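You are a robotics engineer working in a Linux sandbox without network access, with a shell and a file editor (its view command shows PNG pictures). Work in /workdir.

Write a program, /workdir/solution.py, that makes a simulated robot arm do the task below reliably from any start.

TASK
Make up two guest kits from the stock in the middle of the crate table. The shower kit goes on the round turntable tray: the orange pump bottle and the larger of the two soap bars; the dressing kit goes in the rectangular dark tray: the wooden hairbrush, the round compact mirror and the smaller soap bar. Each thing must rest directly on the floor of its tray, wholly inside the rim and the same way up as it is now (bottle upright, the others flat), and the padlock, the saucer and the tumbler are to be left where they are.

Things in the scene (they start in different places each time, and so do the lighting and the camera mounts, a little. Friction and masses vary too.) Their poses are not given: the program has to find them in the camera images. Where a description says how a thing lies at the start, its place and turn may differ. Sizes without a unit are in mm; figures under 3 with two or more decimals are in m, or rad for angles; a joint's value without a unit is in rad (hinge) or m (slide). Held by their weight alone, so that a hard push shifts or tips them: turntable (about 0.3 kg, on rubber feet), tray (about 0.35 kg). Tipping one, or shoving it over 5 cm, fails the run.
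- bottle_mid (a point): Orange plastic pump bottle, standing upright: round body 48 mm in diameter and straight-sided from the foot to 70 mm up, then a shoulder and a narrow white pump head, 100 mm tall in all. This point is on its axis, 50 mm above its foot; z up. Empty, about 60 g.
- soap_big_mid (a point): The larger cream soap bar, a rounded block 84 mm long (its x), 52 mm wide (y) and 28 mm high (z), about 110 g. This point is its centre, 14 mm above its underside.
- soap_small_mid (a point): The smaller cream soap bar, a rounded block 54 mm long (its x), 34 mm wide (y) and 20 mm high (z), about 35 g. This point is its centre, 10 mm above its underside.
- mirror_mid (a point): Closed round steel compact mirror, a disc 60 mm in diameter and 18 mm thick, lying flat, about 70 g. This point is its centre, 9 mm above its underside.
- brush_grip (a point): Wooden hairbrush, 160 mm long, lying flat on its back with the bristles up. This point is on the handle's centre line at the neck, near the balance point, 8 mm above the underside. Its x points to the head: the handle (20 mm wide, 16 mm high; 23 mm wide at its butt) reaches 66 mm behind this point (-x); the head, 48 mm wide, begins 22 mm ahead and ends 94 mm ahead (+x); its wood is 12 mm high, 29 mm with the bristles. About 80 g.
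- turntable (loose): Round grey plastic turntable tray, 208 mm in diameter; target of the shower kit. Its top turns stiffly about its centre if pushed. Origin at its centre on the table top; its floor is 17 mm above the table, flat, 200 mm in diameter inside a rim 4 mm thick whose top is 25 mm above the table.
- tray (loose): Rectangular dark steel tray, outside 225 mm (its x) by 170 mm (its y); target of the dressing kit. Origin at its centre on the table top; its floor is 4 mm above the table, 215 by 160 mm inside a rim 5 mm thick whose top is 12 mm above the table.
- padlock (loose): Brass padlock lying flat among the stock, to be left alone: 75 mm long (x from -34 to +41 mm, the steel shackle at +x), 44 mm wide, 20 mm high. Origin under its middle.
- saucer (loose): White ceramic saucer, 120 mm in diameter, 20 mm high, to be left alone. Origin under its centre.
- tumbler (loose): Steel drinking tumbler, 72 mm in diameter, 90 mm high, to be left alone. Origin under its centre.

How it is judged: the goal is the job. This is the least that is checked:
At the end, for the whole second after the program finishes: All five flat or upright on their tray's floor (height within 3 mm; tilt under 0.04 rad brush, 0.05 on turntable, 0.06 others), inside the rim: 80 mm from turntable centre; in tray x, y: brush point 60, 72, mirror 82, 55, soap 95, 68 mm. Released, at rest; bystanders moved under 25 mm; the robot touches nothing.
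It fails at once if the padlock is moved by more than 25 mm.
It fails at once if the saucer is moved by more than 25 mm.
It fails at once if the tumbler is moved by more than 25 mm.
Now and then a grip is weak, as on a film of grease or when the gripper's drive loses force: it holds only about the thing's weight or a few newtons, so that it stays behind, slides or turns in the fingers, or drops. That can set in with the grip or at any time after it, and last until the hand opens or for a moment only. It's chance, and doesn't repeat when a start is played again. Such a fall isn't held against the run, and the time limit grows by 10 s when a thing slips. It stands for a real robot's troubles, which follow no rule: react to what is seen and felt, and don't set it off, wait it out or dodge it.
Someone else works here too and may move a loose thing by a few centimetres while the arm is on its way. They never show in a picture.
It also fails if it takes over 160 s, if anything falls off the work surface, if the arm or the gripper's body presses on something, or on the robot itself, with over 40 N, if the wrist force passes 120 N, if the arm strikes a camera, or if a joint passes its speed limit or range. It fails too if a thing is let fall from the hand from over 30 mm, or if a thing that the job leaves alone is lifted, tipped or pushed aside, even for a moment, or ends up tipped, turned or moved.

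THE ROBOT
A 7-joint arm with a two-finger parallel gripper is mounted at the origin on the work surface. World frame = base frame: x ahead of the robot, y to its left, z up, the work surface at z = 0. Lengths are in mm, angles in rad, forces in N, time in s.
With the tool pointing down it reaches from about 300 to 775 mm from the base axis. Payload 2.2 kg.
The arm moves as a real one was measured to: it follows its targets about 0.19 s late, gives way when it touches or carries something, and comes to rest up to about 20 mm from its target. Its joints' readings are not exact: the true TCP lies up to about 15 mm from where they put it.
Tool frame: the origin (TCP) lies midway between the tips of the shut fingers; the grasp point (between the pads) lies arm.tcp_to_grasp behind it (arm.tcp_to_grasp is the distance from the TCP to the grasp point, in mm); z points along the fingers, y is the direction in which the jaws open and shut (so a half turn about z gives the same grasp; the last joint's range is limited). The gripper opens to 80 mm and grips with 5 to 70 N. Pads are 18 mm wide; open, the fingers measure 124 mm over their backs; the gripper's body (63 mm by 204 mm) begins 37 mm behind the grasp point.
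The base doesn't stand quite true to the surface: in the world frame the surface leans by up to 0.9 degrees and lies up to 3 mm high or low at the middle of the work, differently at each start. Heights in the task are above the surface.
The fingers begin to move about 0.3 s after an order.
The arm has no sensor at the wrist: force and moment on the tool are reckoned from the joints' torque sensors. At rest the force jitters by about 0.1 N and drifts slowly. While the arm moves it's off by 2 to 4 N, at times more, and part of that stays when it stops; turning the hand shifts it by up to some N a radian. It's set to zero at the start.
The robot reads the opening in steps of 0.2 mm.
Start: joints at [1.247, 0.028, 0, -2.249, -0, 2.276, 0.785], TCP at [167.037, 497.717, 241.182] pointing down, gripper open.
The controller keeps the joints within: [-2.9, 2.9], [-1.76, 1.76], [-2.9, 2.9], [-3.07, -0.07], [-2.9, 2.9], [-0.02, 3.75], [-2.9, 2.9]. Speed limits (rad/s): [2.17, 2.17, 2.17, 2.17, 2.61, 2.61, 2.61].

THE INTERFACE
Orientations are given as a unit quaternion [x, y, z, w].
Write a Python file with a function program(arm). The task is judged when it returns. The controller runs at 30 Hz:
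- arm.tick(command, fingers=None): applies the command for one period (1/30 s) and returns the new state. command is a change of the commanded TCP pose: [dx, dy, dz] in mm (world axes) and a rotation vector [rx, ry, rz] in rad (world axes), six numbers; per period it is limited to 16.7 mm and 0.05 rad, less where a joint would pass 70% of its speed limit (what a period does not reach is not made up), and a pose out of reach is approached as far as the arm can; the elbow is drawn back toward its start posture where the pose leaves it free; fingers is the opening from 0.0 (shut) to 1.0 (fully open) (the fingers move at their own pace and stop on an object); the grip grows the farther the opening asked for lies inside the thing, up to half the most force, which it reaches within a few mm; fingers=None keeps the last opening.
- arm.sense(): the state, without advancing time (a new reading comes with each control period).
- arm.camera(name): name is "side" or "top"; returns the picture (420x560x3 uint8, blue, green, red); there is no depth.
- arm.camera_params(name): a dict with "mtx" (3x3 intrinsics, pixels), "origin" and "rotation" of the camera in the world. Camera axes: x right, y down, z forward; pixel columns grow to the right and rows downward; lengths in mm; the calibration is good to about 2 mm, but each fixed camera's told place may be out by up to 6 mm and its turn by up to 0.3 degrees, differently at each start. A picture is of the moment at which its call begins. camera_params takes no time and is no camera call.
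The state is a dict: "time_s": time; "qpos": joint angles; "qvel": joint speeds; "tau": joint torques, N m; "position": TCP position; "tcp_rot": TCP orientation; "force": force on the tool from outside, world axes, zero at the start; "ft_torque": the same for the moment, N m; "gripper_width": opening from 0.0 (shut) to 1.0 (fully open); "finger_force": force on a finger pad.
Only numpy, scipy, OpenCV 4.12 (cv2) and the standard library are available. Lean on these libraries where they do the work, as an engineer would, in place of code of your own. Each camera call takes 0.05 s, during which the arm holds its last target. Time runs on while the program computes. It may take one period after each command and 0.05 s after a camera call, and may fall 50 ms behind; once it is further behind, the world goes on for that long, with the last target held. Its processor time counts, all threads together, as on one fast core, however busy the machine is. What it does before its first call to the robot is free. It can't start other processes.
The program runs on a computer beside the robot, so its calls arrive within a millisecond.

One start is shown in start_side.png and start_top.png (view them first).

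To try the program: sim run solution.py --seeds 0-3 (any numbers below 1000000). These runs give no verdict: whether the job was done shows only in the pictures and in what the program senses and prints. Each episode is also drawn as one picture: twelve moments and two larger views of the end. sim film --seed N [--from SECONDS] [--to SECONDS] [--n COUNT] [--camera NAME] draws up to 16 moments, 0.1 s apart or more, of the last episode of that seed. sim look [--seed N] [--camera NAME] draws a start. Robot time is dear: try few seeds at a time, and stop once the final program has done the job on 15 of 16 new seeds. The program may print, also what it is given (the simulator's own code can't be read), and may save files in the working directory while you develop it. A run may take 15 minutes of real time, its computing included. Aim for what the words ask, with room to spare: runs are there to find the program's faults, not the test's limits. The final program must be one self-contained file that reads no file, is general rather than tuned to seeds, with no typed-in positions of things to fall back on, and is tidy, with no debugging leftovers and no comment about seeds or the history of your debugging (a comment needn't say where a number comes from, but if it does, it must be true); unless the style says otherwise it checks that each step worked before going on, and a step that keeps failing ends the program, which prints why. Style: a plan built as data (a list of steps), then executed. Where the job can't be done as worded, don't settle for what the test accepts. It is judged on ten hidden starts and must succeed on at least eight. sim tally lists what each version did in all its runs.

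View /workdir/start_side.png

View /workdir/start_top.png

```bash
cd /workdir; ls -la; sim --help; sim run --help; sim film --help; sim look --help; nproc; python3 -c "import cv2,scipy,numpy,sys;print(cv2.__version__,scipy.__version__,numpy.__version__,sys.version)"
```

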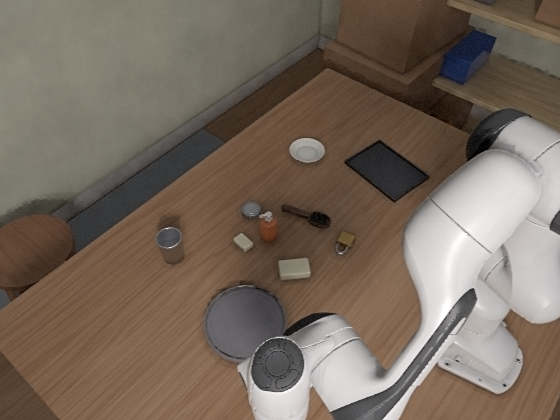

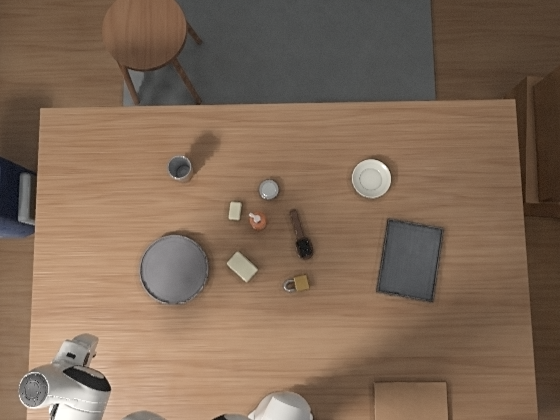

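```text
total 604
drwxr-xr-x  3 agent agent   4096 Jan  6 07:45 .
drwxr-xr-x 23 root  root    4096 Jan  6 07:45 ..
drwxr-xr-x  2 agent agent   4096 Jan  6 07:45 pics
-rw-r--r--  1 agent agent 312304 Jan  1  1970 start_side.png
-rw-r--r--  1 agent agent 288759 Jan  1  1970 start_top.png
usage: sim [-h] {run,look,film,tally} ...

positional arguments:
  {run,look,film,tally}

options:
  -h, --help            show this help message and exit
usage: sim run [-h] [--seeds SEEDS] [--film] program

positional arguments:
  program

options:
  -h, --help     show this help message and exit
  --seeds SEEDS
  --film
usage: sim film [-h] [--seed SEED] [--from START] [--to STOP] [--n N]
                [--camera CAMERA]

options:
  -h, --help       show this help message and exit
  --seed SEED
  --from START
  --to STOP
  --n N
  --camera CAMERA
usage: sim look [-h] [--seed SEED] [--camera CAMERA]

options:
  -h, --help       show this help message and exit
  --seed SEED
  --camera CAMERA
4
4.12.0 1.16.1 2.3.5 3.13.15 (main, Aug  5 2026, 12:25:43) [GCC 15.3.0]
```

```bash
cd /workdir; mkdir -p d; cat > cap.py <<'E'
import numpy as np, cv2, pickle, time, os
def program(arm):
    s=arm.sense(); print(s, arm.tcp_to_grasp)
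    D={}
    for n in ("top","side"):
        D[n]=[arm.camera(n) for _ in range(2)]; D[n+"_p"]=arm.camera_params(n); print(D[n+"_p"])
    k=len(os.listdir('/workdir/d'))
    pickle.dump(D,open('/workdir/d/c%d_%d.pkl'%(k,int(abs(D['top_p']['origin'][0])*1000)),'wb'))
E
sim run cap.py --seeds 0-1; ls d pics; sim look --seed 2; sim tally
```

```text
seed 0: ran (1.5 s)
  peaks (forces smoothed over 0.04 s; joint_speed as a share of its limit): {'wrist_N': 0.04, 'joint_speed': 0.0}
  printed:
    {'time_s': 0.0, 'qpos': array([ 1.24689495e+00,  3.21130746e-02,  1.09718507e-04, -2.24812079e+00,
           -4.34169692e-06,  2.27634101e+00,  7.85409699e-01]), 'qvel': array([-1.32914389e-03, -5.20512000e-04, -1.09220886e-03, -7.01408521e-05,
            4.82738236e-04,  2.21624464e-03,  1.92241700e-04]), 'tau': array([-1.13576863e-01, -3.01343059e+01, -3.37394824e-02,  2.10004472e+01,
            4.70576148e-01,  2.34605926e+00,  4.66618584e-03]), 'position': array([166.98580241, 497.56923263, 239.10205264]), 'tcp_rot': array([ 0.81183985,  0.58387693, -0.00158024,  0.0011364 ]), 'force': array([0., 0., 0.]), 'ft_torque': array([-0.00196372, -0.00127021, -0.00295375]), 'finger_force': 0.0, 'gripper_width': 0.9995527950310558} 8.8
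    {'mtx': array([[576.4932778 ,   0.        , 276.42091183],
           [  0.        , 576.4932778 , 207.7870682 ],
           [  0.        ,   0.        ,   1.        ]]), 'origin': array([ 360.97020934,  -30.87447923, 1724.71937727]), 'rotation': array([-0.70244173,  0.70800189, -0.04893931,  0.0539805 ])}
    {'mtx': array([[476.56722479,   0.        , 279.95586936],
           [  0.        , 476.56722479, 207.57199746],
           [  0.        ,   0.        ,   1.        ]]), 'origin': array([   9.97080092,  660.24806145, 1132.37424603]), 'rotation': array([-0.3350434 ,  0.87783022, -0.32101181,  0.11879164])}
seed 1: ran (1.5 s)
  peaks (forces smoothed over 0.04 s; joint_speed as a share of its limit): {'wrist_N': 0.05, 'joint_speed': 0.0}
  printed:
    {'time_s': 0.0, 'qpos': array([ 1.24690116e+00,  3.21382897e-02,  1.01232045e-04, -2.24812441e+00,
           -2.86945782e-06,  2.27636164e+00,  7.85397610e-01]), 'qvel': array([-0.00113938, -0.00027626,  0.00131158,  0.0013406 ,  0.00100697,
            0.00118805,  0.00052471]), 'tau': array([-3.77644192e-01, -2.98316337e+01, -2.76558379e-01,  2.11713179e+01,
            5.05097277e-01,  2.38036469e+00,  3.90938389e-03]), 'position': array([166.98702058, 497.56954823, 239.08905074]), 'tcp_rot': array([ 0.81183726,  0.58388052, -0.00158383,  0.00113844]), 'force': array([0., 0., 0.]), 'ft_torque': array([ 0.00291479, -0.00666891,  0.00197307]), 'finger_force': 0.0, 'gripper_width': 0.9995527950310558} 8.8
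    {'mtx': array([[576.4932778 ,   0.        , 276.42091183],
           [  0.        , 576.4932778 , 207.7870682 ],
           [  0.        ,   0.        ,   1.        ]]), 'origin': array([ 364.69353183,   -4.46763908, 1746.06627715]), 'rotation': array([-0.69819075,  0.71252091, -0.04824717,  0.05015818])}
    {'mtx': array([[476.56722479,   0.        , 279.95586936],
           [  0.        , 476.56722479, 207.57199746],
           [  0.        ,   0.        ,   1.        ]]), 'origin': array([  23.4276303 ,  684.9450827 , 1144.86007832]), 'rotation': array([-0.31852023,  0.88500957, -0.31885825,  0.11675766])}
2 run
d:
c0_360970.pkl
c1_364693.pkl

pics:
picture: /workdir/pics/look_1.png
version 1, cap.py: 2 runs, on seeds 0-1; peak wrist force 0 N, highest fall 0 mm, largest shift of a thing to be left alone 0 mm
The program as it stands hasn't run.
```

View /workdir/pics/look_1.png

```bash
cd /workdir; for s in 3 4 5 6 7 8; do sim look --seed $s --camera top; done; python3 -c "
import cv2,glob
for f in sorted(glob.glob('pics/*')): print(f,cv2.imread(f).shape)"
```

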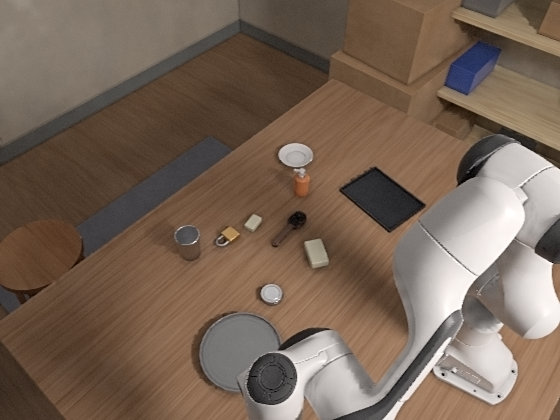

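```text
picture: /workdir/pics/look_2.png
picture: /workdir/pics/look_3.png
picture: /workdir/pics/look_4.png
picture: /workdir/pics/look_5.png
picture: /workdir/pics/look_6.png
picture: /workdir/pics/look_7.png
pics/look_1.png (420, 560, 3)
pics/look_2.png (420, 560, 3)
pics/look_3.png (420, 560, 3)
pics/look_4.png (420, 560, 3)
pics/look_5.png (420, 560, 3)
pics/look_6.png (420, 560, 3)
pics/look_7.png (420, 560, 3)
```

```bash
cd /workdir; python3 -c "
import cv2,numpy as np
I=[cv2.resize(cv2.imread('pics/look_%d.png'%i)[110:350,110:480],None,fx=2.5,fy=2.5,interpolation=cv2.INTER_CUBIC) for i in range(2,8)]
cv2.imwrite('m.png',np.vstack([np.hstack(I[i:i+2]) for i in (0,2,4)]))"
```

View /workdir/m.png

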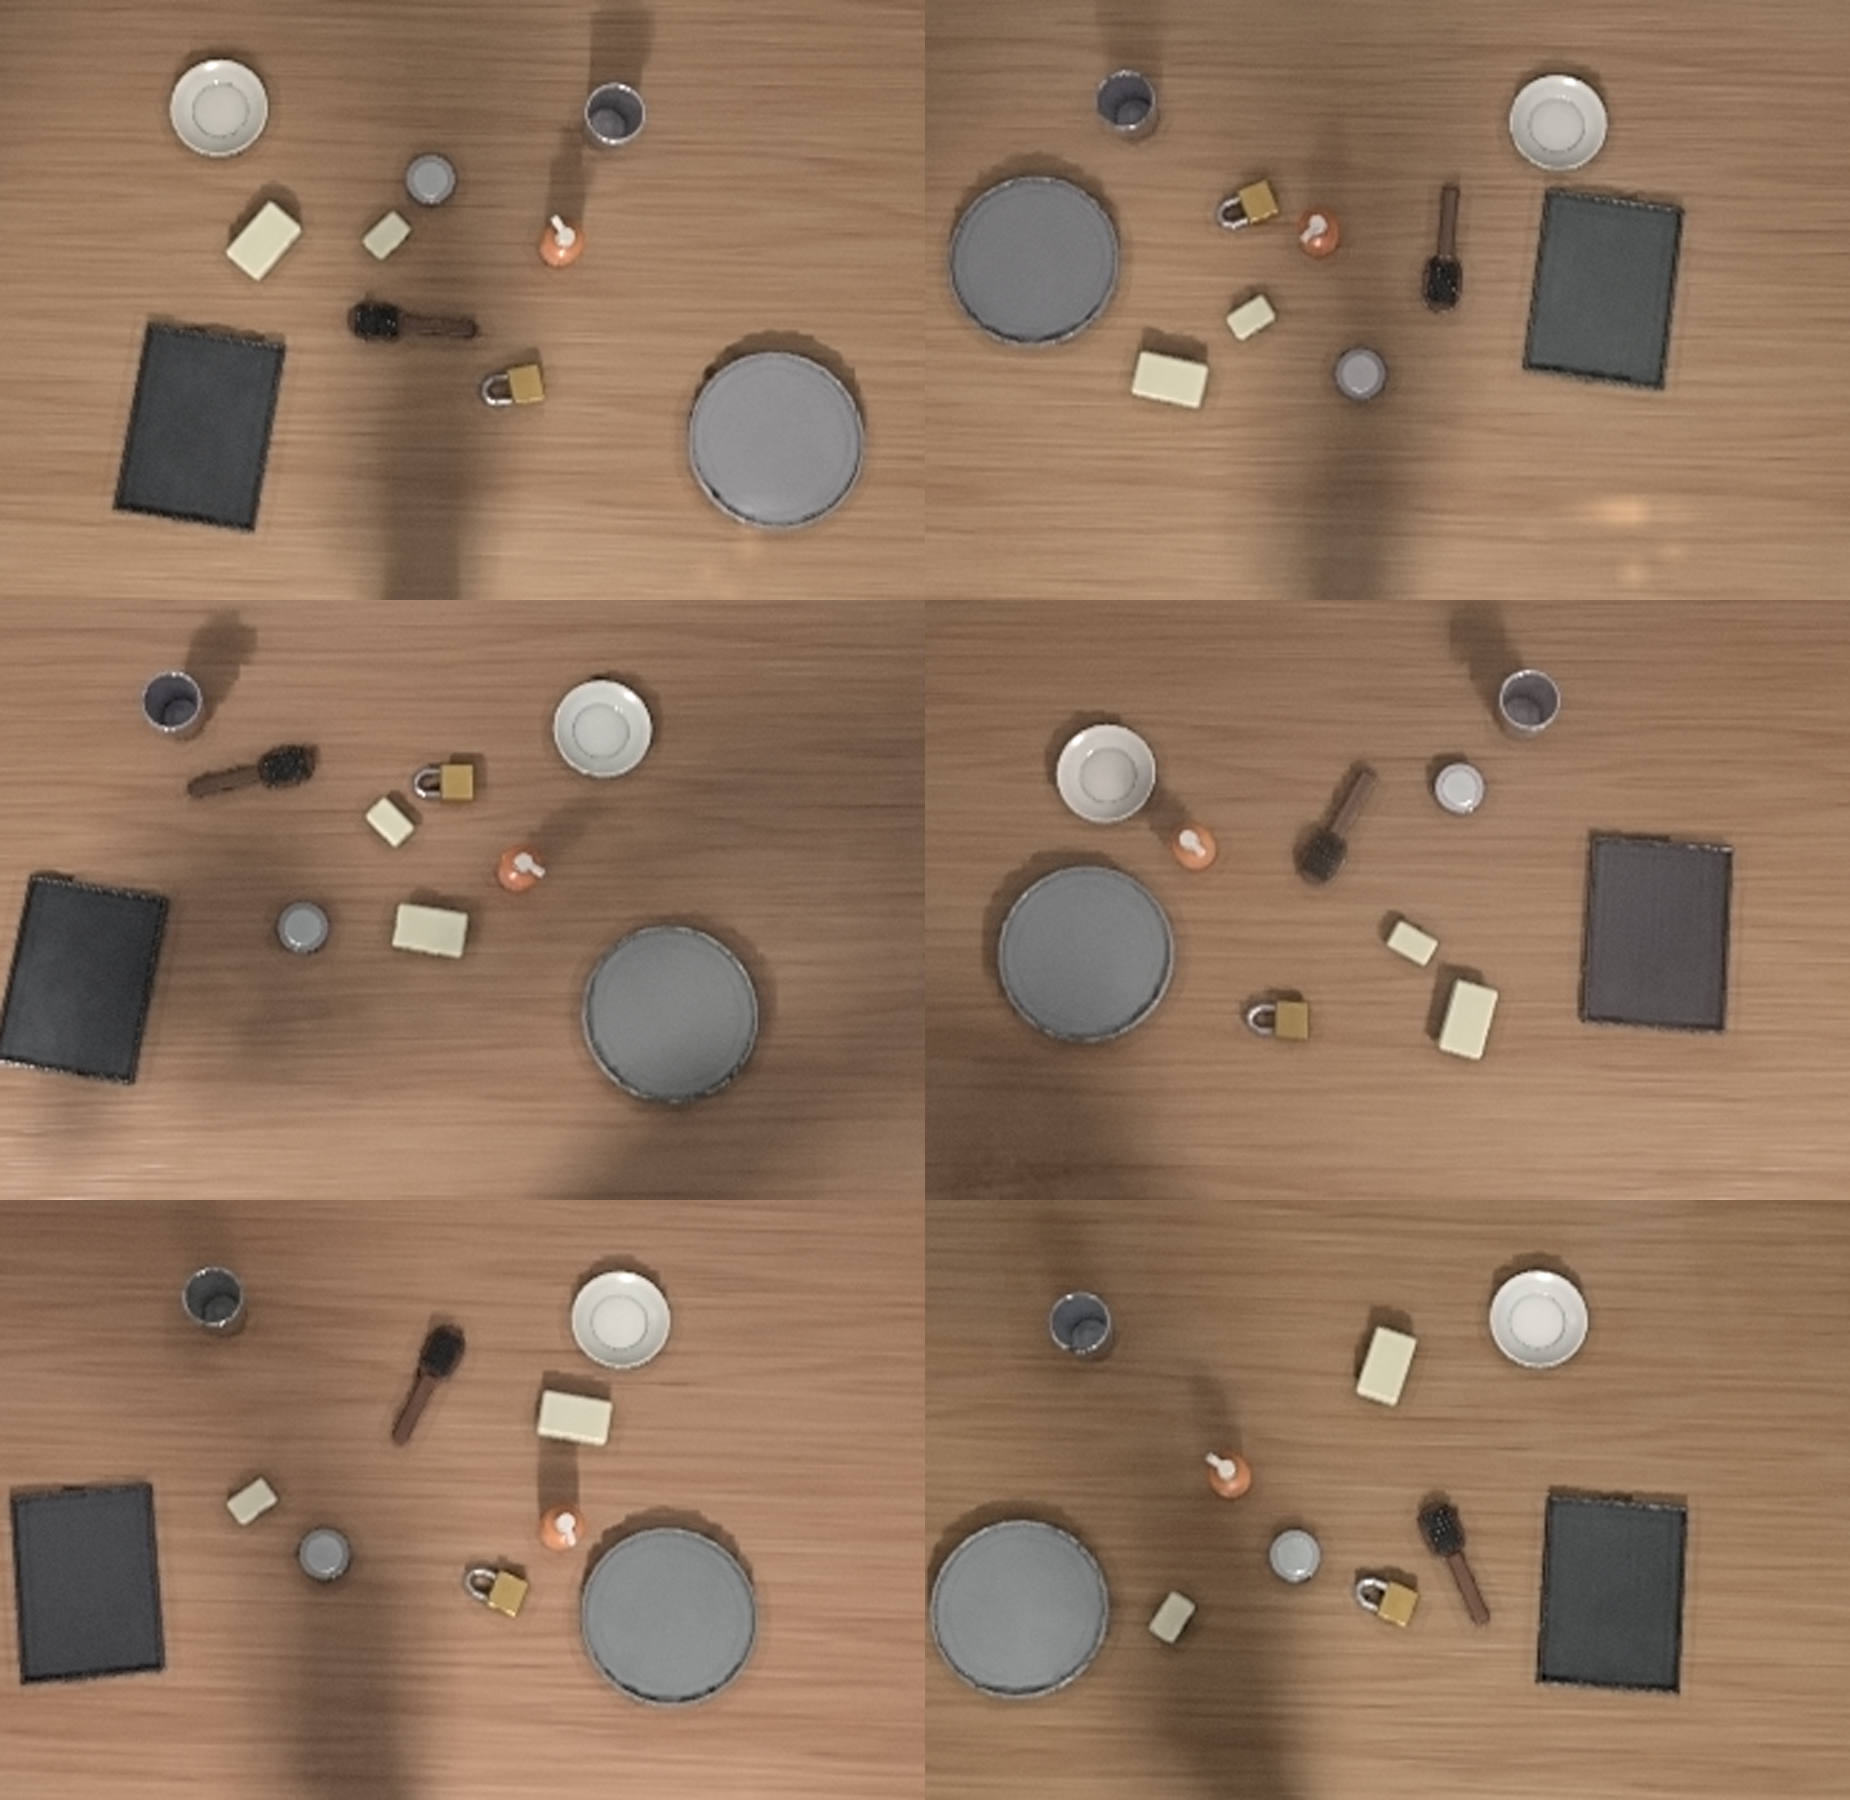

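```bash
cd /workdir; cat > probe.py <<'E'
import numpy as np, cv2, pickle
from scipy.spatial.transform import Rotation as R
def down(yaw): return R.from_euler('z',yaw)*R.from_euler('x',np.pi)
def program(arm):
    s=arm.sense(); L=[]; I=[]
    C=dict(p=s['position'].copy(), r=R.from_quat(s['tcp_rot']))
    def tick(d,f=None):
        s=arm.tick(d,f); C['p']=C['p']+d[:3]; C['r']=R.from_rotvec(d[3:])*C['r']
        L.append(dict(s,cp=C['p'].copy(),cr=C['r'].as_quat())); return s
    def wait(n,f=None):
        for _ in range(n): tick(np.zeros(6),f)
    def go(p,yaw,v=300):
        d=np.r_[np.array(p)-C['p'],(down(yaw)*C['r'].inv()).as_rotvec()]
        n=int(30*max(1.5*np.linalg.norm(d[:3])/v,1.5*np.linalg.norm(d[3:])/1.2,.4))
        u=np.linspace(0,1,n+1); u=u*u*(3-2*u)
        for k in np.diff(u): tick(d*k)
    def snap(): I.append(dict(s=arm.sense(),top=arm.camera('top'),side=arm.camera('side')))
    snap()
    for p,yaw in [((400,250,170),.6),((550,0,150),0),((550,0,150),-1.0),((600,-200,150),.7),((370,-50,60),0)]:
        if p[2]<100: go((p[0],p[1],150),yaw)
        go(p,yaw); wait(25); snap(); wait(30,0.); snap(); wait(1,1.)
    wait(25)
    f0=arm.sense()['force'][2]
    for i in range(130):
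        s=tick(np.array([0,0,-1.,0,0,0]))
        if s['force'][2]-f0>15: break
    wait(15); snap()
    for i in range(40): tick(np.array([0,0,1.,0,0,0]))
    wait(15)
    pickle.dump(dict(L=L,I=I,P={n:arm.camera_params(n) for n in('top','side')}),open('/workdir/d/probe.pkl','wb'))
E
sim run probe.py --seeds 0
cat > v.py <<'E'
import pickle,numpy as np,cv2
from scipy.spatial.transform import Rotation as R
D=pickle.load(open('d/probe.pkl','rb'))
np.set_printoptions(precision=2,suppress=True,linewidth=200)
rows=[]
for n in('side','top'):
  P=D['P'][n]; T=[]
  for im in D['I'][1:]:
    c=R.from_quat(P['rotation']).inv().apply(im['s']['position']-P['origin']); u=P['mtx']@c; u=u[:2]/u[2]
    t=cv2.getRectSubPix(im[n],(100,100),(u[0],u[1]-10)); t=cv2.resize(t,None,fx=3.2,fy=3.2,interpolation=cv2.INTER_CUBIC); cv2.circle(t,(160,192),2,(0,0,255),-1);T.append(t)
  T.append(T[0]*0); rows+=[np.hstack(T[0::2]),np.hstack(T[1::2])]
cv2.imwrite('m.png',np.vstack(rows))
for s in D['L'][::6]: print('%.2f'%s['time_s'],s['cp'],s['position']-s['cp'],(R.from_quat(s['tcp_rot'])*R.from_quat(s['cr']).inv()).as_rotvec()*57.3,s['force'],'%.2f %.1f'%(s['gripper_width'],s['finger_force']))
E
python3 v.py
```

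View /workdir/m.png

```text
seed 0: ran (25.4 s)
  peaks (forces smoothed over 0.04 s; joint_speed as a share of its limit): {'wrist_N': 17.55, 'joint_speed': 0.54}
seed 0 drawn, picture: /workdir/pics/film_3_0.png
1 run
0.13 [167.24 497.3  239.03] [-0.25  0.27  0.08] [ 0.   -0.    0.04] [-0.12 -0.2   0.07] 1.00 0.0
0.33 [178.52 485.32 235.68] [-11.24  12.07   3.34] [-0.02  0.01  1.8 ] [-1.01 -0.32  0.27] 1.00 0.0
0.53 [203.39 458.89 228.3 ] [-25.33  29.45   5.48] [-0.69  0.26  4.32] [-2.01  2.2  -0.25] 1.00 0.0
0.73 [237.58 422.57 218.17] [-29.96  41.49   4.41] [-1.22  0.56  5.69] [ 0.31  2.7  -1.67] 1.00 0.0
0.93 [276.77 380.92 206.54] [-31.27  46.05   5.13] [-1.21  0.81  6.12] [-0.18  0.76 -1.3 ] 1.00 0.0
1.13 [316.69 338.52 194.71] [-31.09  44.6    6.48] [-1.05  0.88  5.87] [ 1.19  1.46 -1.37] 1.00 0.0
1.33 [353.02 299.92 183.93] [-28.73  38.65   6.67] [-0.91  0.84  4.83] [ 1.85 -0.09 -0.45] 1.00 0.0
1.53 [381.48 269.68 175.49] [-24.61  28.23   8.56] [-0.6   0.72  3.5 ] [ 1.2  -0.99 -0.38] 1.00 0.0
1.73 [397.76 252.38 170.66] [-15.78  14.29   8.13] [-0.53  0.48  1.84] [ 4.59 -1.23 -1.23] 1.00 0.0
1.93 [400. 250. 170.] [-5.37 -0.71  2.68] [-0.73  0.39 -0.1 ] [ 4.91 -1.3  -0.67] 1.00 0.0
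2.13 [400. 250. 170.] [-3.49 -3.74  0.65] [-0.84  0.42 -0.5 ] [ 4.13 -0.41 -2.07] 1.00 0.0
2.33 [400. 250. 170.] [-4.33 -2.34  0.64] [-0.83  0.41 -0.31] [ 3.82 -0.91 -1.63] 1.00 0.0
2.53 [400. 250. 170.] [-4.39 -2.26  0.63] [-0.82  0.42 -0.3 ] [ 3.56 -1.56 -1.79] 1.00 0.0
2.83 [400. 250. 170.] [-4.26 -2.46  0.61] [-0.81  0.42 -0.33] [ 4.17 -1.64 -1.93] 1.00 0.0
3.03 [400. 250. 170.] [-4.27 -2.44  0.61] [-0.81  0.43 -0.33] [ 4.41 -1.71 -2.33] 1.00 0.0
3.23 [400. 250. 170.] [-4.31 -2.37  0.6 ] [-0.8   0.43 -0.32] [ 4.64 -1.9  -2.4 ] 0.85 0.0
3.43 [400. 250. 170.] [-4.3  -2.39  0.6 ] [-0.8   0.43 -0.32] [ 4.57 -1.84 -2.1 ] 0.60 0.0
3.63 [400. 250. 170.] [-4.3  -2.39  0.59] [-0.8   0.44 -0.33] [ 4.33 -1.82 -2.26] 0.35 0.0
3.93 [400.24 249.6  169.97] [-4.53 -2.02  0.61] [-0.79  0.44 -0.28] [ 4.24 -1.75 -2.32] 0.01 0.0
4.13 [410.63 232.28 168.58] [-13.94  13.78   2.  ] [-0.77  0.45  1.88] [ 4.36 -1.58 -1.31] 0.00 0.0
4.33 [432.84 195.27 165.62] [-26.17  34.66   4.48] [-0.72  0.44  4.65] [ 2.12 -0.27 -1.73] 0.16 0.0
4.53 [461.98 146.7  161.74] [-33.8   44.05   5.59] [-0.74  0.37  5.96] [ 4.16 -1.49 -0.51] 0.41 0.0
4.73 [493.15  94.75 157.58] [-36.9   44.93   7.  ] [-0.66  0.36  6.35] [ 4.85 -3.12 -1.12] 0.66 0.0
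4.93 [521.47  47.54 153.8 ] [-35.2   40.34   7.88] [-0.47  0.14  5.76] [ 5.31 -3.15 -1.49] 0.90 0.0
5.13 [542.05  13.24 151.06] [-27.84  28.76   6.51] [-0.47 -0.31  4.13] [ 5.57 -5.86 -0.59] 1.00 0.0
5.33 [550.   0. 150.] [-14.44   9.22   2.75] [-0.69 -0.73  1.52] [ 5.12 -5.44 -1.71] 1.00 0.0
5.53 [550.   0. 150.] [-4.55 -4.61 -1.04] [-1.01 -0.85 -0.  ] [ 6.33 -7.72 -0.99] 1.00 0.0
5.73 [550.   0. 150.] [-3.   -2.3  -1.96] [-0.85 -0.84  0.19] [ 6.82 -8.7   0.18] 1.00 0.0
5.93 [550.   0. 150.] [-2.68 -0.59 -2.17] [-0.6  -0.84  0.28] [ 6.7  -7.97 -0.88] 1.00 0.0
6.13 [550.   0. 150.] [-2.54 -0.61 -2.44] [-0.37 -0.83  0.2 ] [ 6.4  -7.71 -1.22] 1.00 0.0
6.43 [550.   0. 150.] [-2.36 -0.33 -2.69] [-0.12 -0.81  0.15] [ 6.89 -7.68 -0.78] 1.00 0.0
6.63 [550.   0. 150.] [-2.28  0.26 -2.87] [ 0.04 -0.8   0.15] [ 6.46 -7.44 -0.38] 0.96 0.0
6.83 [550.   0. 150.] [-2.2   0.4  -3.05] [ 0.16 -0.78  0.21] [ 5.98 -6.97 -0.79] 0.72 0.0
7.03 [550.   0. 150.] [-2.11  0.24 -3.2 ] [ 0.19 -0.77  0.34] [ 6.05 -7.22 -0.88] 0.47 0.0
7.23 [550.   0. 150.] [-2.05  0.13 -3.33] [ 0.22 -0.75  0.48] [ 6.13 -6.3  -0.5 ] 0.23 0.0
7.53 [550.   0. 150.] [-1.97 -0.06 -3.44] [ 0.24 -0.75  2.45] [ 6.67 -6.69 -0.73] 0.00 0.0
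7.73 [550.   0. 150.] [-1.92 -0.22 -3.45] [ 0.22 -0.76  8.06] [ 7.02 -6.47 -1.27] 0.05 0.0
7.93 [550.   0. 150.] [-1.92 -0.23 -3.45] [ 0.19 -0.77 12.15] [ 7.27 -8.86 -1.13] 0.28 0.0
8.13 [550.   0. 150.] [-1.92 -0.24 -3.44] [ 0.18 -0.77 13.67] [  6.   -11.18  -0.11] 0.53 0.0
8.33 [550.   0. 150.] [-1.84 -0.72 -3.22] [ 0.04 -0.78 12.45] [  5.07 -14.29   1.68] 0.78 0.0
8.53 [550.   0. 150.] [-1.75 -0.76 -2.95] [-0.1  -0.79  8.45] [  5.08 -13.24  -0.77] 0.99 0.0
8.73 [550.   0. 150.] [-1.73 -0.65 -2.89] [-0.1  -0.8   2.79] [  3.98 -14.97  -0.35] 1.00 0.0
8.93 [550.   0. 150.] [-1.76 -0.64 -2.9 ] [-0.08 -0.79  1.21] [  3.09 -15.05  -0.43] 1.00 0.0
9.13 [550.   0. 150.] [-1.76 -0.65 -2.9 ] [-0.08 -0.79  0.92] [  2.55 -15.64  -0.35] 1.00 0.0
9.33 [550.   0. 150.] [-1.79 -0.25 -3.01] [-0.02 -0.78  0.83] [  2.94 -15.62   0.3 ] 1.00 0.0
9.63 [550.   0. 150.] [-1.92 -0.2  -3.34] [ 0.02 -0.74  0.79] [  3.09 -15.88  -0.12] 1.00 0.0
9.83 [550.   0. 150.] [-1.97 -0.27 -3.48] [ 0.02 -0.72  0.79] [  3.28 -16.61   0.3 ] 1.00 0.0
10.03 [550.   0. 150.] [-2.04 -0.15 -3.65] [ 0.03 -0.7   0.8 ] [  2.98 -16.82   0.42] 0.85 0.0
10.23 [550.   0. 150.] [-2.11 -0.19 -3.82] [ 0.03 -0.68  0.79] [  3.38 -16.76   0.7 ] 0.60 0.0
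10.43 [550.   0. 150.] [-2.16 -0.21 -3.96] [ 0.04 -0.66  0.79] [  3.5  -16.8    0.72] 0.35 0.0
10.73 [550.04  -0.15 150.  ] [-2.27 -0.07 -4.14] [ 0.04 -0.63  0.72] [  3.44 -16.45   0.84] 0.01 0.0
10.93 [551.71  -6.86 150.  ] [-3.82  6.18 -4.08] [-0.01 -0.64 -2.43] [  3.27 -15.69   0.14] 0.00 0.0
11.13 [555.51 -22.03 150.  ] [-6.39 16.09 -3.12] [-0.18 -0.78 -7.31] [  2.64 -13.96  -0.68] 0.16 0.0
11.33 [560.9 -43.6 150. ] [-8.97 21.45 -1.25] [ -0.11  -0.93 -10.55] [  3.37 -12.42  -1.33] 0.41 0.0
11.53 [567.37 -69.49 150.  ] [-10.59  23.97  -0.36] [ -0.07  -1.04 -12.73] [  5.38 -10.41   1.05] 0.66 0.0
11.73 [574.4  -97.62 150.  ] [-11.46  25.64  -0.22] [ -0.04  -1.12 -13.92] [  6.41 -10.34  -0.38] 0.90 0.0
11.93 [ 581.48 -125.92  150.  ] [-11.74  25.76  -0.1 ] [ -0.03  -1.16 -14.13] [ 7.48 -6.69 -0.31] 1.00 0.0
12.13 [ 588.08 -152.33  150.  ] [-11.49  24.02   0.01] [ -0.02  -1.18 -13.38] [ 5.67 -5.2  -0.77] 1.00 0.0
12.33 [ 593.69 -174.76  150.  ] [-10.61  20.47  -0.1 ] [ -0.02  -1.16 -11.68] [ 5.37 -3.04  1.1 ] 1.00 0.0
12.53 [ 597.79 -191.14  150.  ] [-8.95 15.08 -0.49] [-0.01 -1.12 -9.03] [ 4.9  -0.93 -1.  ] 1.00 0.0
12.73 [ 599.85 -199.41  150.  ] [-6.42  7.71 -1.09] [-0.   -1.08 -5.41] [ 3.4  -0.78 -0.13] 1.00 0.0
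12.93 [ 600. -200.  150.] [-3.58  0.86 -1.85] [ 0.   -1.06 -2.03] [ 3.31 -1.82  0.15] 1.00 0.0
13.13 [ 600. -200.  150.] [-2.31  0.72 -2.28] [ 0.03 -1.06 -1.29] [ 3.62 -1.55  0.63] 1.00 0.0
13.33 [ 600. -200.  150.] [-2.2   0.71 -2.15] [ 0.03 -1.06 -1.15] [ 2.93 -2.    0.14] 1.00 0.0
13.53 [ 600. -200.  150.] [-2.18  0.71 -2.14] [ 0.03 -1.06 -1.1 ] [ 2.81 -1.66  0.27] 1.00 0.0
13.83 [ 600. -200.  150.] [-2.18  0.72 -2.14] [ 0.02 -1.06 -1.05] [ 2.78 -2.    0.13] 1.00 0.0
14.03 [ 600. -200.  150.] [-2.18  0.71 -2.13] [ 0.02 -1.06 -1.02] [ 2.73 -1.58  0.34] 1.00 0.0
14.23 [ 600. -200.  150.] [-2.18  0.71 -2.13] [ 0.02 -1.06 -0.99] [ 2.61 -1.76  0.53] 0.81 0.0
14.43 [ 600. -200.  150.] [-2.17  0.72 -2.12] [ 0.02 -1.06 -0.96] [ 2.74 -2.11  0.05] 0.56 0.0
14.63 [ 600. -200.  150.] [-2.17  0.75 -2.13] [ 0.02 -1.06 -0.94] [ 2.58 -2.17  0.15] 0.31 0.0
14.93 [ 598.41 -198.96  150.  ] [-0.62 -0.37 -2.17] [-0.05 -1.03 -0.62] [ 2.9  -1.96  0.03] 0.01 0.0
15.13 [ 577.15 -185.1   150.  ] [ 20.44 -13.98  -2.47] [-0.14 -0.97  3.12] [ 2.62 -2.44  0.87] 0.00 0.0
15.33 [ 537.86 -159.48  150.  ] [ 45.94 -29.74  -9.35] [0.28 0.4  7.14] [ 5.54 -3.05 -0.68] 0.20 0.0
15.53 [ 489.21 -127.74  150.  ] [ 62.12 -35.78 -12.37] [0.4  1.14 9.09] [ 6.6  -4.8  -1.82] 0.45 0.0
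15.73 [439.83 -95.54 150.  ] [ 64.87 -34.26 -10.66] [0.29 1.46 9.47] [ 7.76 -5.83 -0.89] 0.70 0.0
15.93 [398.38 -68.51 150.  ] [ 54.46 -29.05  -8.53] [0.16 1.74 8.28] [ 7.44 -4.27 -1.49] 0.95 0.0
16.13 [373.51 -52.29 150.  ] [ 34.15 -18.53  -6.69] [0.12 1.86 5.67] [ 6.43 -6.54 -1.21] 1.00 0.0
16.33 [370.   -50.   137.83] [ 9.17 -5.42  7.97] [-0.04  1.67  2.34] [ 5.22 -6.57  0.21] 1.00 0.0
16.53 [370.   -50.    80.32] [ 1.44 -3.41 57.76] [-0.32  0.1   1.35] [ 7.31 -7.1   2.23] 1.00 0.0
16.73 [370. -50.  60.] [-2.94 -1.31 35.96] [-0.16 -0.89  0.86] [ 7.53 -7.    2.11] 1.00 0.0
16.93 [370. -50.  60.] [-8.53  1.33  1.05] [0.39 0.63 0.71] [ 6.68 -8.41 -1.43] 1.00 0.0
17.13 [370. -50.  60.] [-5.01  0.59 -2.4 ] [0.47 0.75 0.62] [ 5.6  -7.09  0.64] 1.00 0.0
17.33 [370. -50.  60.] [-3.45  0.07 -1.71] [0.44 0.59 0.58] [ 5.27 -7.24 -1.04] 1.00 0.0
17.63 [370. -50.  60.] [-3.53 -0.47 -1.71] [0.43 0.59 0.5 ] [ 4.87 -7.95 -2.24] 1.00 0.0
17.83 [370. -50.  60.] [-3.56 -0.65 -1.72] [0.42 0.6  0.48] [ 4.5  -7.4  -2.11] 1.00 0.0
18.03 [370. -50.  60.] [-3.57 -0.73 -1.72] [0.41 0.6  0.48] [ 5.04 -7.51 -1.74] 0.89 0.0
18.23 [370. -50.  60.] [-3.57 -0.72 -1.73] [0.4  0.6  0.49] [ 4.93 -7.68 -1.9 ] 0.64 0.0
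18.43 [370. -50.  60.] [-3.58 -0.73 -1.73] [0.38 0.6  0.5 ] [ 4.92 -7.74 -1.8 ] 0.39 0.0
18.73 [370. -50.  60.] [-3.59 -0.76 -1.74] [0.36 0.61 0.51] [ 5.08 -7.41 -1.71] 0.03 0.0
18.93 [370. -50.  60.] [-3.59 -0.76 -1.74] [0.36 0.61 0.51] [ 5.18 -7.75 -1.93] 0.00 0.0
19.13 [370. -50.  60.] [-3.59 -0.78 -1.75] [0.34 0.61 0.52] [ 5.51 -7.71 -1.85] 0.12 0.0
19.33 [370. -50.  60.] [-3.6  -0.79 -1.75] [0.33 0.61 0.53] [ 5.04 -7.59 -2.12] 0.37 0.0
19.53 [370. -50.  60.] [-3.59 -0.81 -1.75] [0.32 0.61 0.53] [ 5.34 -7.57 -2.  ] 0.61 0.0
19.73 [370. -50.  55.] [-3.6  -0.82  3.25] [0.31 0.62 0.54] [ 5.57 -7.45 -1.56] 0.86 0.0
19.93 [370. -50.  49.] [-3.54 -0.89  8.67] [0.29 0.57 0.54] [ 5.57 -7.07 -1.14] 1.00 0.0
20.13 [370. -50.  43.] [-4.09 -0.77 10.28] [0.29 0.47 0.53] [ 6.44 -6.02  0.89] 1.00 0.0
20.33 [370. -50.  37.] [-5.43 -0.58  9.84] [0.32 0.5  0.51] [ 7.17 -7.47  0.82] 1.00 0.0
20.53 [370. -50.  31.] [-5.64 -0.54  9.77] [0.33 0.51 0.5 ] [ 8.25 -7.94  0.65] 1.00 0.0
20.73 [370. -50.  25.] [-5.41 -0.55  9.9 ] [0.34 0.52 0.49] [ 7.41 -6.26  1.44] 1.00 0.0
20.93 [370. -50.  19.] [-5.28 -0.55  9.95] [0.35 0.52 0.49] [ 5.54 -6.98 -0.52] 1.00 0.0
21.13 [370. -50.  13.] [-5.17 -0.55  9.98] [0.36 0.53 0.48] [ 6.38 -7.38  0.89] 1.00 0.0
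21.33 [370. -50.   7.] [-5.05 -0.54 10.01] [0.36 0.54 0.48] [ 5.87 -6.04  1.84] 1.00 0.0
21.53 [370. -50.   1.] [-4.92 -0.53 10.04] [0.36 0.55 0.48] [ 6.31 -5.9   0.02] 1.00 0.0
21.73 [370. -50.  -3.] [-4.76 -0.53 10.38] [0.34 0.47 0.42] [ 2.74 -5.2   8.39] 1.00 4.7
21.93 [370. -50.  -3.] [-4.76 -0.52 10.38] [0.32 0.47 0.42] [ 2.99 -5.35  8.23] 1.00 4.3
22.13 [370. -50.  -3.] [-4.76 -0.52 10.38] [0.32 0.47 0.42] [ 2.94 -5.34  8.13] 1.00 4.3
22.43 [370. -50.   2.] [-4.76 -0.52  5.38] [0.32 0.47 0.42] [ 3.16 -5.15  8.22] 1.00 4.3
22.63 [370. -50.   8.] [-4.76 -0.52 -0.62] [0.32 0.47 0.42] [ 3.12 -5.31  7.51] 1.00 4.2
22.83 [370. -50.  14.] [-4.66 -0.54 -6.51] [0.32 0.45 0.42] [ 3.82 -5.28  3.  ] 1.00 1.7
23.03 [370. -50.  20.] [ -2.69  -0.83 -11.24] [0.28 0.2  0.42] [ 5.91 -8.22 -0.83] 1.00 0.0
23.23 [370. -50.  26.] [  1.12  -1.43 -12.79] [ 0.17 -0.46  0.42] [ 4.83 -6.01 -0.99] 1.00 0.0
23.43 [370. -50.  32.] [  3.66  -1.88 -13.31] [ 0.12 -0.67  0.43] [ 5.54 -6.48 -1.64] 1.00 0.0
23.63 [370. -50.  37.] [  5.56  -2.25 -12.27] [ 0.1  -0.67  0.43] [ 5.82 -8.47 -2.34] 1.00 0.0
23.83 [370. -50.  37.] [ 6.36 -2.46 -7.08] [ 0.07 -0.74  0.44] [ 6.65 -7.64 -2.6 ] 1.00 0.0
24.03 [370. -50.  37.] [ 5.69 -2.38 -5.91] [ 0.06 -0.77  0.44] [ 7.01 -7.52 -3.27] 1.00 0.0
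```

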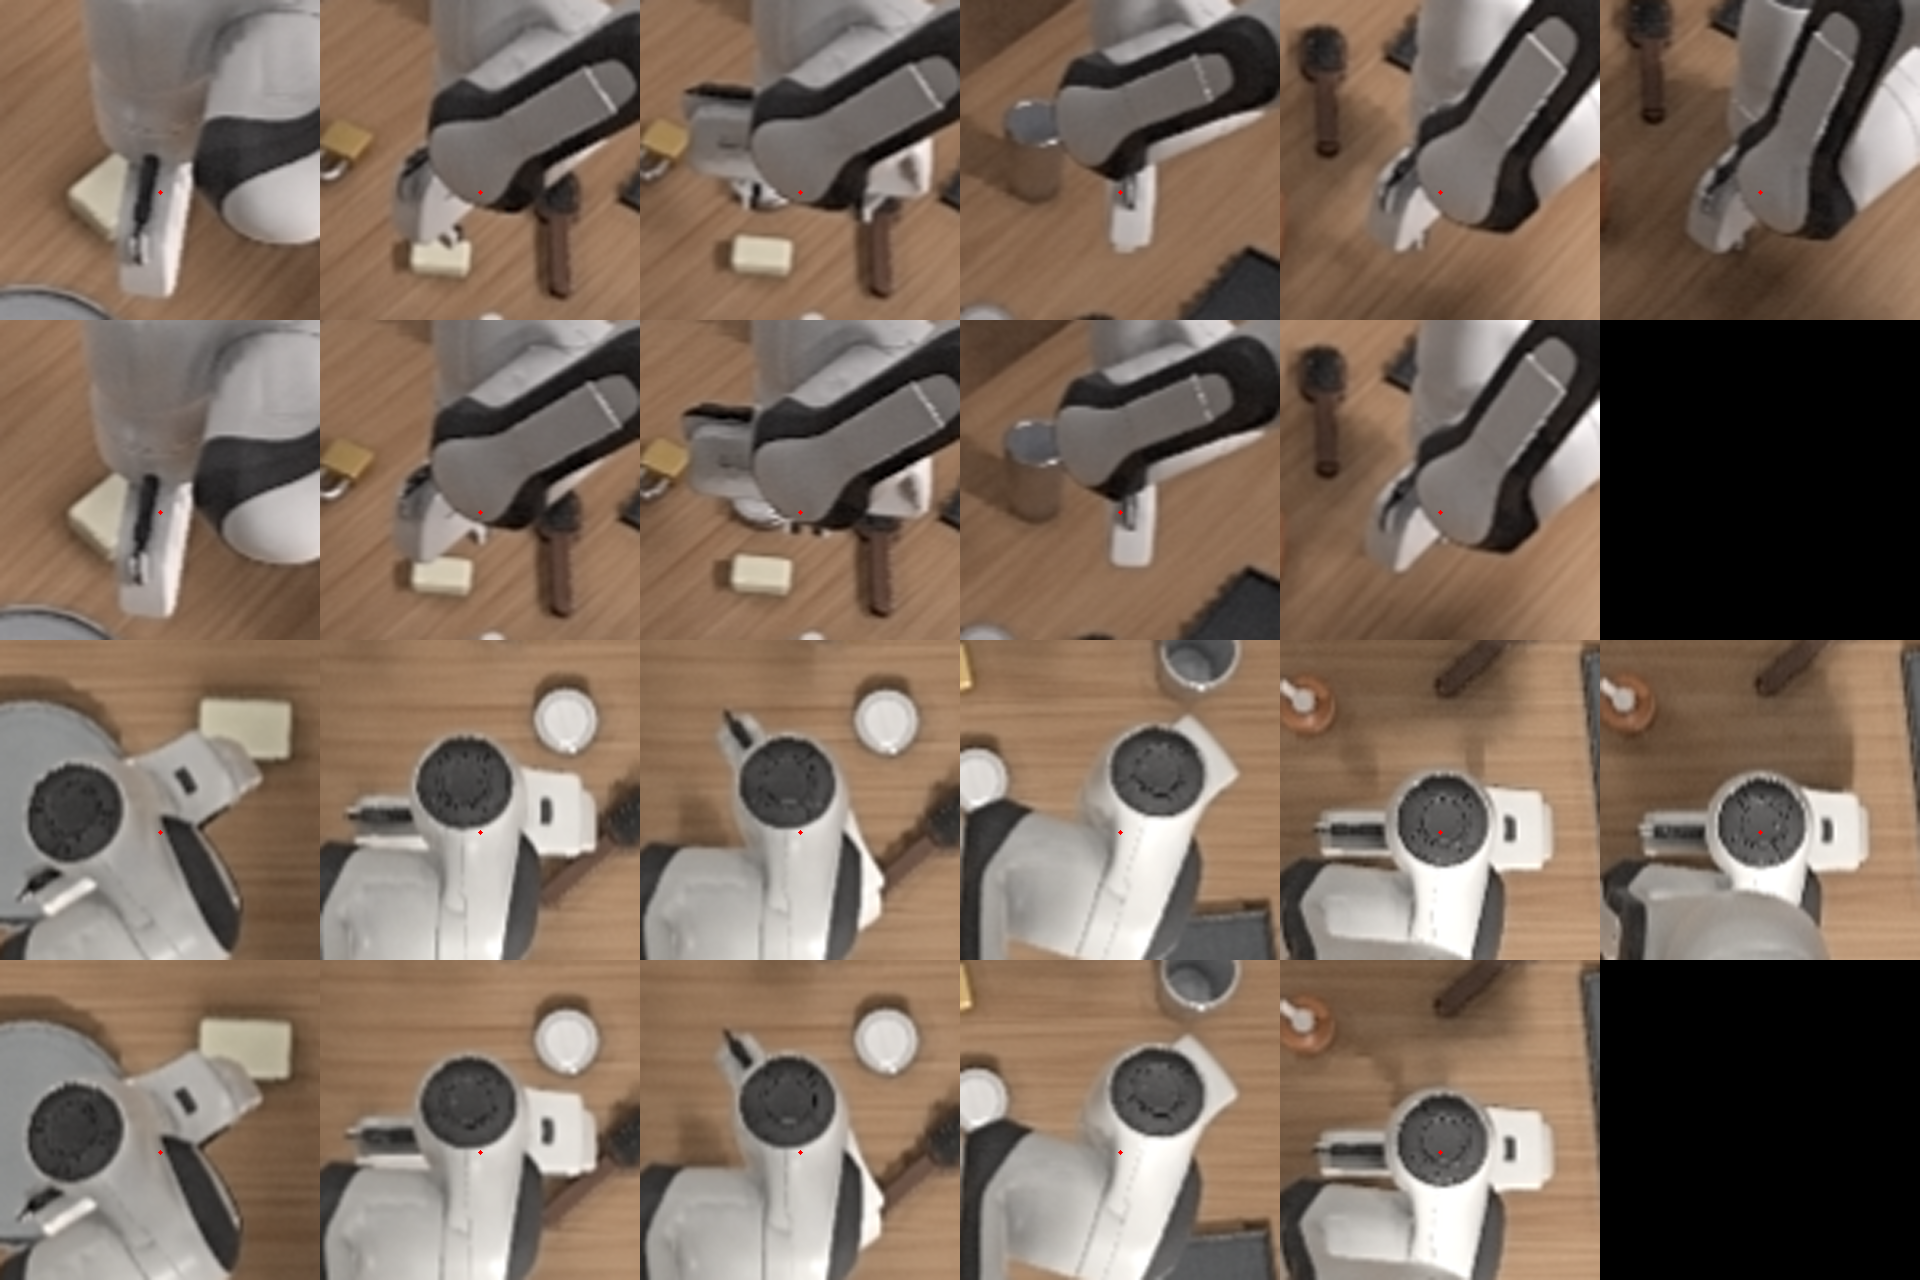

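```bash
cd /workdir; cat > k.py <<'E'
import pickle,numpy as np
from scipy.spatial.transform import Rotation as R
DH=[(0,333,0),(0,0,-1),(0,316,1),(82.5,0,1),(-82.5,384,-1),(0,0,1),(88,0,1)]
def frames(q):
    T=np.eye(4);F=[]
    for (a,d,al),t in zip(DH,q):
        ca,sa=(1,0) if al==0 else (0,al); c,s=np.cos(t),np.sin(t)
        T=T@np.array([[c,-s,0,a],[s*ca,c*ca,-sa,-sa*d],[s*sa,c*sa,ca,ca*d],[0,0,0,1]]);F.append(T)
    return F
if __name__=='__main__':
  D=pickle.load(open('d/probe.pkl','rb'))
  for s in D['L'][::80]:
    T=frames(s['qpos'])[-1]
    print(T[:3,:3].T@(s['position']-T[:3,3]), R.from_matrix(T[:3,:3].T@R.from_quat(s['tcp_rot']).as_matrix()).as_rotvec(), s['qpos'].round(2))
  for s in D['L'][620:660]: print(s['position'].round(1),s['force'].round(1),s['ft_torque'].round(2),round(s['finger_force'],2))
E
python3 k.py; mkdir -p looks; for s in $(seq 10 49); do f=$(sim look --seed $s --camera top | awk '{print $2}'); mv $f looks/t$s.png; done; for i in 2 3 4 5 6 7; do mv pics/look_$i.png looks/t0$((i+1)).png; done; ls looks | wc -l
```

```bash
cd /workdir; cat > probe2.py <<'E'
import numpy as np, cv2, pickle, os
from scipy.spatial.transform import Rotation as R
def down(yaw,tilt=0): return R.from_euler('y',-tilt)*R.from_euler('z',yaw)*R.from_euler('x',np.pi)
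def program(arm):
    s=arm.sense(); L=[]; I=[]
    H=[(s['position'].copy(), R.from_quat(s['tcp_rot']))]*7
    def tick(p,r,f=None):
        s=arm.sense(); dp,dr=H[-6]
        e=np.r_[dp-s['position'],(dr*R.from_quat(s['tcp_rot']).inv()).as_rotvec()]
        d=np.r_[p-H[-1][0],(r*H[-1][1].inv()).as_rotvec()]+.08*e
        H.append((p,r)); s=arm.tick(d,f); L.append(dict(s,cp=p,cr=r.as_quat()))
    def wait(n,f=None):
        for _ in range(n): tick(*H[-1],f)
    def go(p,r,v=350):
        p0,r0=H[-1]; d=np.r_[np.array(p)-p0,(r*r0.inv()).as_rotvec()]
        n=int(30*max(1.5*np.linalg.norm(d[:3])/v,1.5*np.linalg.norm(d[3:])/1.2,.6))
        u=np.linspace(0,1,n+1)[1:]; u=u*u*(3-2*u)
        for k in u: tick(p0+d[:3]*k,R.from_rotvec(d[3:]*k)*r0)
    def snap(): I.append(dict(s=arm.sense(),top=arm.camera('top'),side=arm.camera('side')))
    snap(); wait(1,0.)
    for p,yaw,t in [((420,330,150),.6,0),((650,200,150),0,0),((500,0,150),0,0),((700,0,150),0,0),((620,-200,150),0,0),((420,-350,150),-.5,0),((290,0,230),0,0),((480,0,200),0,.8),((500,0,150),0,0)]:
        go(p,down(yaw,t)); wait(24); snap()
    pickle.dump(dict(L=L,I=I,P={n:arm.camera_params(n) for n in('top','side')}),open('/workdir/d/p2_%d.pkl'%(arm.camera_params('top')['origin'][0]*1000),'wb'))
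E
sim run probe2.py --seeds 1-3; ls d
```

```text
[-4.65345468e-13 -1.89565986e-13  2.19200000e+02] [ 1.56179582e-15 -7.43343803e-16 -7.85397007e-01] [ 1.25  0.03  0.   -2.25 -0.    2.28  0.79]
[-4.89148878e-13 -4.18756617e-13  2.19200000e+02] [ 1.57312795e-15 -5.69667457e-16 -7.85397007e-01] [ 0.77  0.01 -0.21 -2.49 -0.01  2.48  0.76]
[-4.71818996e-13 -1.96107605e-13  2.19200000e+02] [ 1.42545305e-15 -8.27287679e-16 -7.85397007e-01] [ 0.27  0.25 -0.27 -2.24  0.09  2.5   0.72]
[-4.83067425e-13  1.31857674e-13  2.19200000e+02] [ 3.84510828e-16 -1.65668575e-15 -7.85397007e-01] [ 0.17  0.25 -0.17 -2.24  0.07  2.5   1.57]
[-4.81540501e-13  1.61734735e-13  2.19200000e+02] [ 6.30126380e-16 -1.54558500e-15 -7.85397007e-01] [ 0.03  0.26 -0.08 -2.22  0.03  2.49  1.47]
[ 1.04115490e-13 -4.13201784e-13  2.19200000e+02] [ 1.34587206e-15  9.32132856e-16 -7.85397007e-01] [-0.37  0.45  0.05 -1.92 -0.02  2.38 -0.21]
[-4.15496941e-13 -5.10183682e-13  2.19200000e+02] [ 1.65199942e-15 -3.78115871e-16 -7.85397007e-01] [-0.2   0.11  0.06 -2.82 -0.    2.91  0.64]
[-3.83879464e-13 -5.12737615e-13  2.19200000e+02] [ 1.68529818e-15 -3.20643126e-16 -7.85397007e-01] [-0.18  0.13  0.04 -2.8  -0.    2.92  0.64]
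[-3.95923443e-13 -5.03311598e-13  2.19200000e+02] [ 1.60503791e-15 -4.71138569e-16 -7.85397007e-01] [-0.16  0.32  0.01 -2.76 -0.    3.08  0.64]
[365.2 -50.5   7.4] [ 3.1 -5.4  8.2] [-1.24 -0.35 -0.52] 4.42
[365.2 -50.5   7.4] [ 2.9 -5.2  8.1] [-1.23 -0.36 -0.52] 4.38
[365.2 -50.5   7.4] [ 3.1 -5.3  8.3] [-1.23 -0.35 -0.52] 4.36
[365.2 -50.5   7.4] [ 2.9 -5.3  8. ] [-1.22 -0.35 -0.53] 4.35
[365.2 -50.5   7.4] [ 3.  -5.4  8.2] [-1.23 -0.35 -0.52] 4.34
[365.2 -50.5   7.4] [ 3.1 -5.4  8.2] [-1.22 -0.35 -0.52] 4.33
[365.2 -50.5   7.4] [ 2.9 -5.3  8.2] [-1.22 -0.34 -0.52] 4.34
[365.2 -50.5   7.4] [ 3.1 -5.3  8.2] [-1.22 -0.35 -0.52] 4.34
[365.2 -50.5   7.4] [ 3.2 -5.4  8.2] [-1.22 -0.35 -0.53] 4.33
[365.2 -50.5   7.4] [ 2.9 -5.3  8.2] [-1.22 -0.34 -0.52] 4.33
[365.2 -50.5   7.4] [ 2.9 -5.3  8.1] [-1.22 -0.34 -0.52] 4.34
[365.2 -50.5   7.4] [ 2.9 -5.4  8.1] [-1.22 -0.36 -0.53] 4.34
[365.2 -50.5   7.4] [ 2.9 -5.2  8. ] [-1.21 -0.36 -0.52] 4.33
[365.2 -50.5   7.4] [ 3.  -5.2  8.1] [-1.21 -0.36 -0.53] 4.33
[365.2 -50.5   7.4] [ 3.  -5.   8.2] [-1.22 -0.35 -0.52] 4.33
[365.2 -50.5   7.4] [ 2.9 -5.3  8.1] [-1.2  -0.36 -0.52] 4.33
[365.2 -50.5   7.4] [ 3.2 -5.1  8.2] [-1.2  -0.36 -0.51] 4.33
[365.2 -50.5   7.4] [ 2.9 -5.3  7.9] [-1.2  -0.35 -0.52] 4.33
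[365.2 -50.5   7.4] [ 3.1 -5.2  8. ] [-1.21 -0.35 -0.53] 4.33
[365.2 -50.5   7.4] [ 3.1 -5.2  8. ] [-1.2  -0.36 -0.52] 4.33
[365.2 -50.5   7.4] [ 3.1 -5.4  8.1] [-1.21 -0.35 -0.52] 4.33
[365.2 -50.5   7.4] [ 3.  -5.2  8. ] [-1.21 -0.35 -0.52] 4.33
[365.2 -50.5   7.4] [ 3.1 -5.3  7.5] [-1.2  -0.37 -0.52] 4.16
[365.3 -50.5   7.4] [ 2.9 -5.6  6.7] [-1.19 -0.39 -0.52] 3.64
[365.3 -50.5   7.4] [ 3.2 -5.3  5.8] [-1.18 -0.41 -0.52] 3.35
[365.3 -50.5   7.4] [ 3.2 -5.2  5.1] [-1.16 -0.44 -0.51] 2.92
[365.3 -50.5   7.5] [ 3.4 -5.4  4.5] [-1.13 -0.46 -0.52] 2.57
[365.3 -50.5   7.5] [ 3.6 -5.3  3.6] [-1.09 -0.5  -0.52] 2.16
[365.3 -50.5   7.5] [ 3.8 -5.3  3. ] [-1.07 -0.52 -0.5 ] 1.75
[365.4 -50.5   7.5] [ 4.9 -5.4  1.4] [-1.05 -0.72 -0.48] 1.1
[365.4 -50.6   7.6] [ 6.6 -5.9 -0.5] [-1.06 -1.18 -0.4 ] 0.11
[365.7 -50.6   7.7] [ 6.4 -6.  -1.3] [-1.12 -1.17 -0.36] 0.0
[366.2 -50.7   8. ] [ 6.6 -7.7 -0.8] [-1.33 -1.21 -0.39] 0.0
[366.8 -50.7   8.3] [ 6.3 -8.   0.1] [-1.37 -1.13 -0.37] 0.0
[367.3 -50.8   8.8] [ 5.9 -8.2 -0.8] [-1.46 -1.08 -0.35] 0.0
[367.8 -50.9   9.3] [ 5.9 -8.4 -0.9] [-1.47 -1.09 -0.37] 0.0
[368.4 -51.    9.9] [ 6.  -8.1 -0.9] [-1.47 -1.09 -0.36] 0.0
[369.  -51.1  10.7] [ 6.2 -7.6 -1.7] [-1.39 -1.08 -0.37] 0.0
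[369.7 -51.2  11.5] [ 5.8 -6.9 -2.8] [-1.32 -1.01 -0.34] 0.0
[370.4 -51.3  12.3] [ 3.9 -6.1 -2. ] [-1.16 -0.7  -0.25] 0.0
46
```

```text
seed 1: ran (19.48 s, 0.05 s of it while the program computed)
  peaks (forces smoothed over 0.04 s; joint_speed as a share of its limit): {'wrist_N': 2.2, 'joint_speed': 0.72}
seed 2: ran (19.43 s)
  peaks (forces smoothed over 0.04 s; joint_speed as a share of its limit): {'wrist_N': 2.19, 'joint_speed': 0.72}; upsets: ['bottle was moved 19 mm at 8.5 s']
seed 3: ran (19.48 s, 0.05 s of it while the program computed)
  peaks (forces smoothed over 0.04 s; joint_speed as a share of its limit): {'wrist_N': 2.19, 'joint_speed': 0.72}; upsets: ['bottle was moved 25 mm at 5.1 s']
seed 1 drawn, picture: /workdir/pics/film_6_1.png
seed 2 drawn, picture: /workdir/pics/film_6_2.png
seed 3 drawn, picture: /workdir/pics/film_6_3.png
3 run
c0_360970.pkl
c1_364693.pkl
p2_341467.pkl
p2_349831.pkl
p2_364693.pkl
probe.pkl
```

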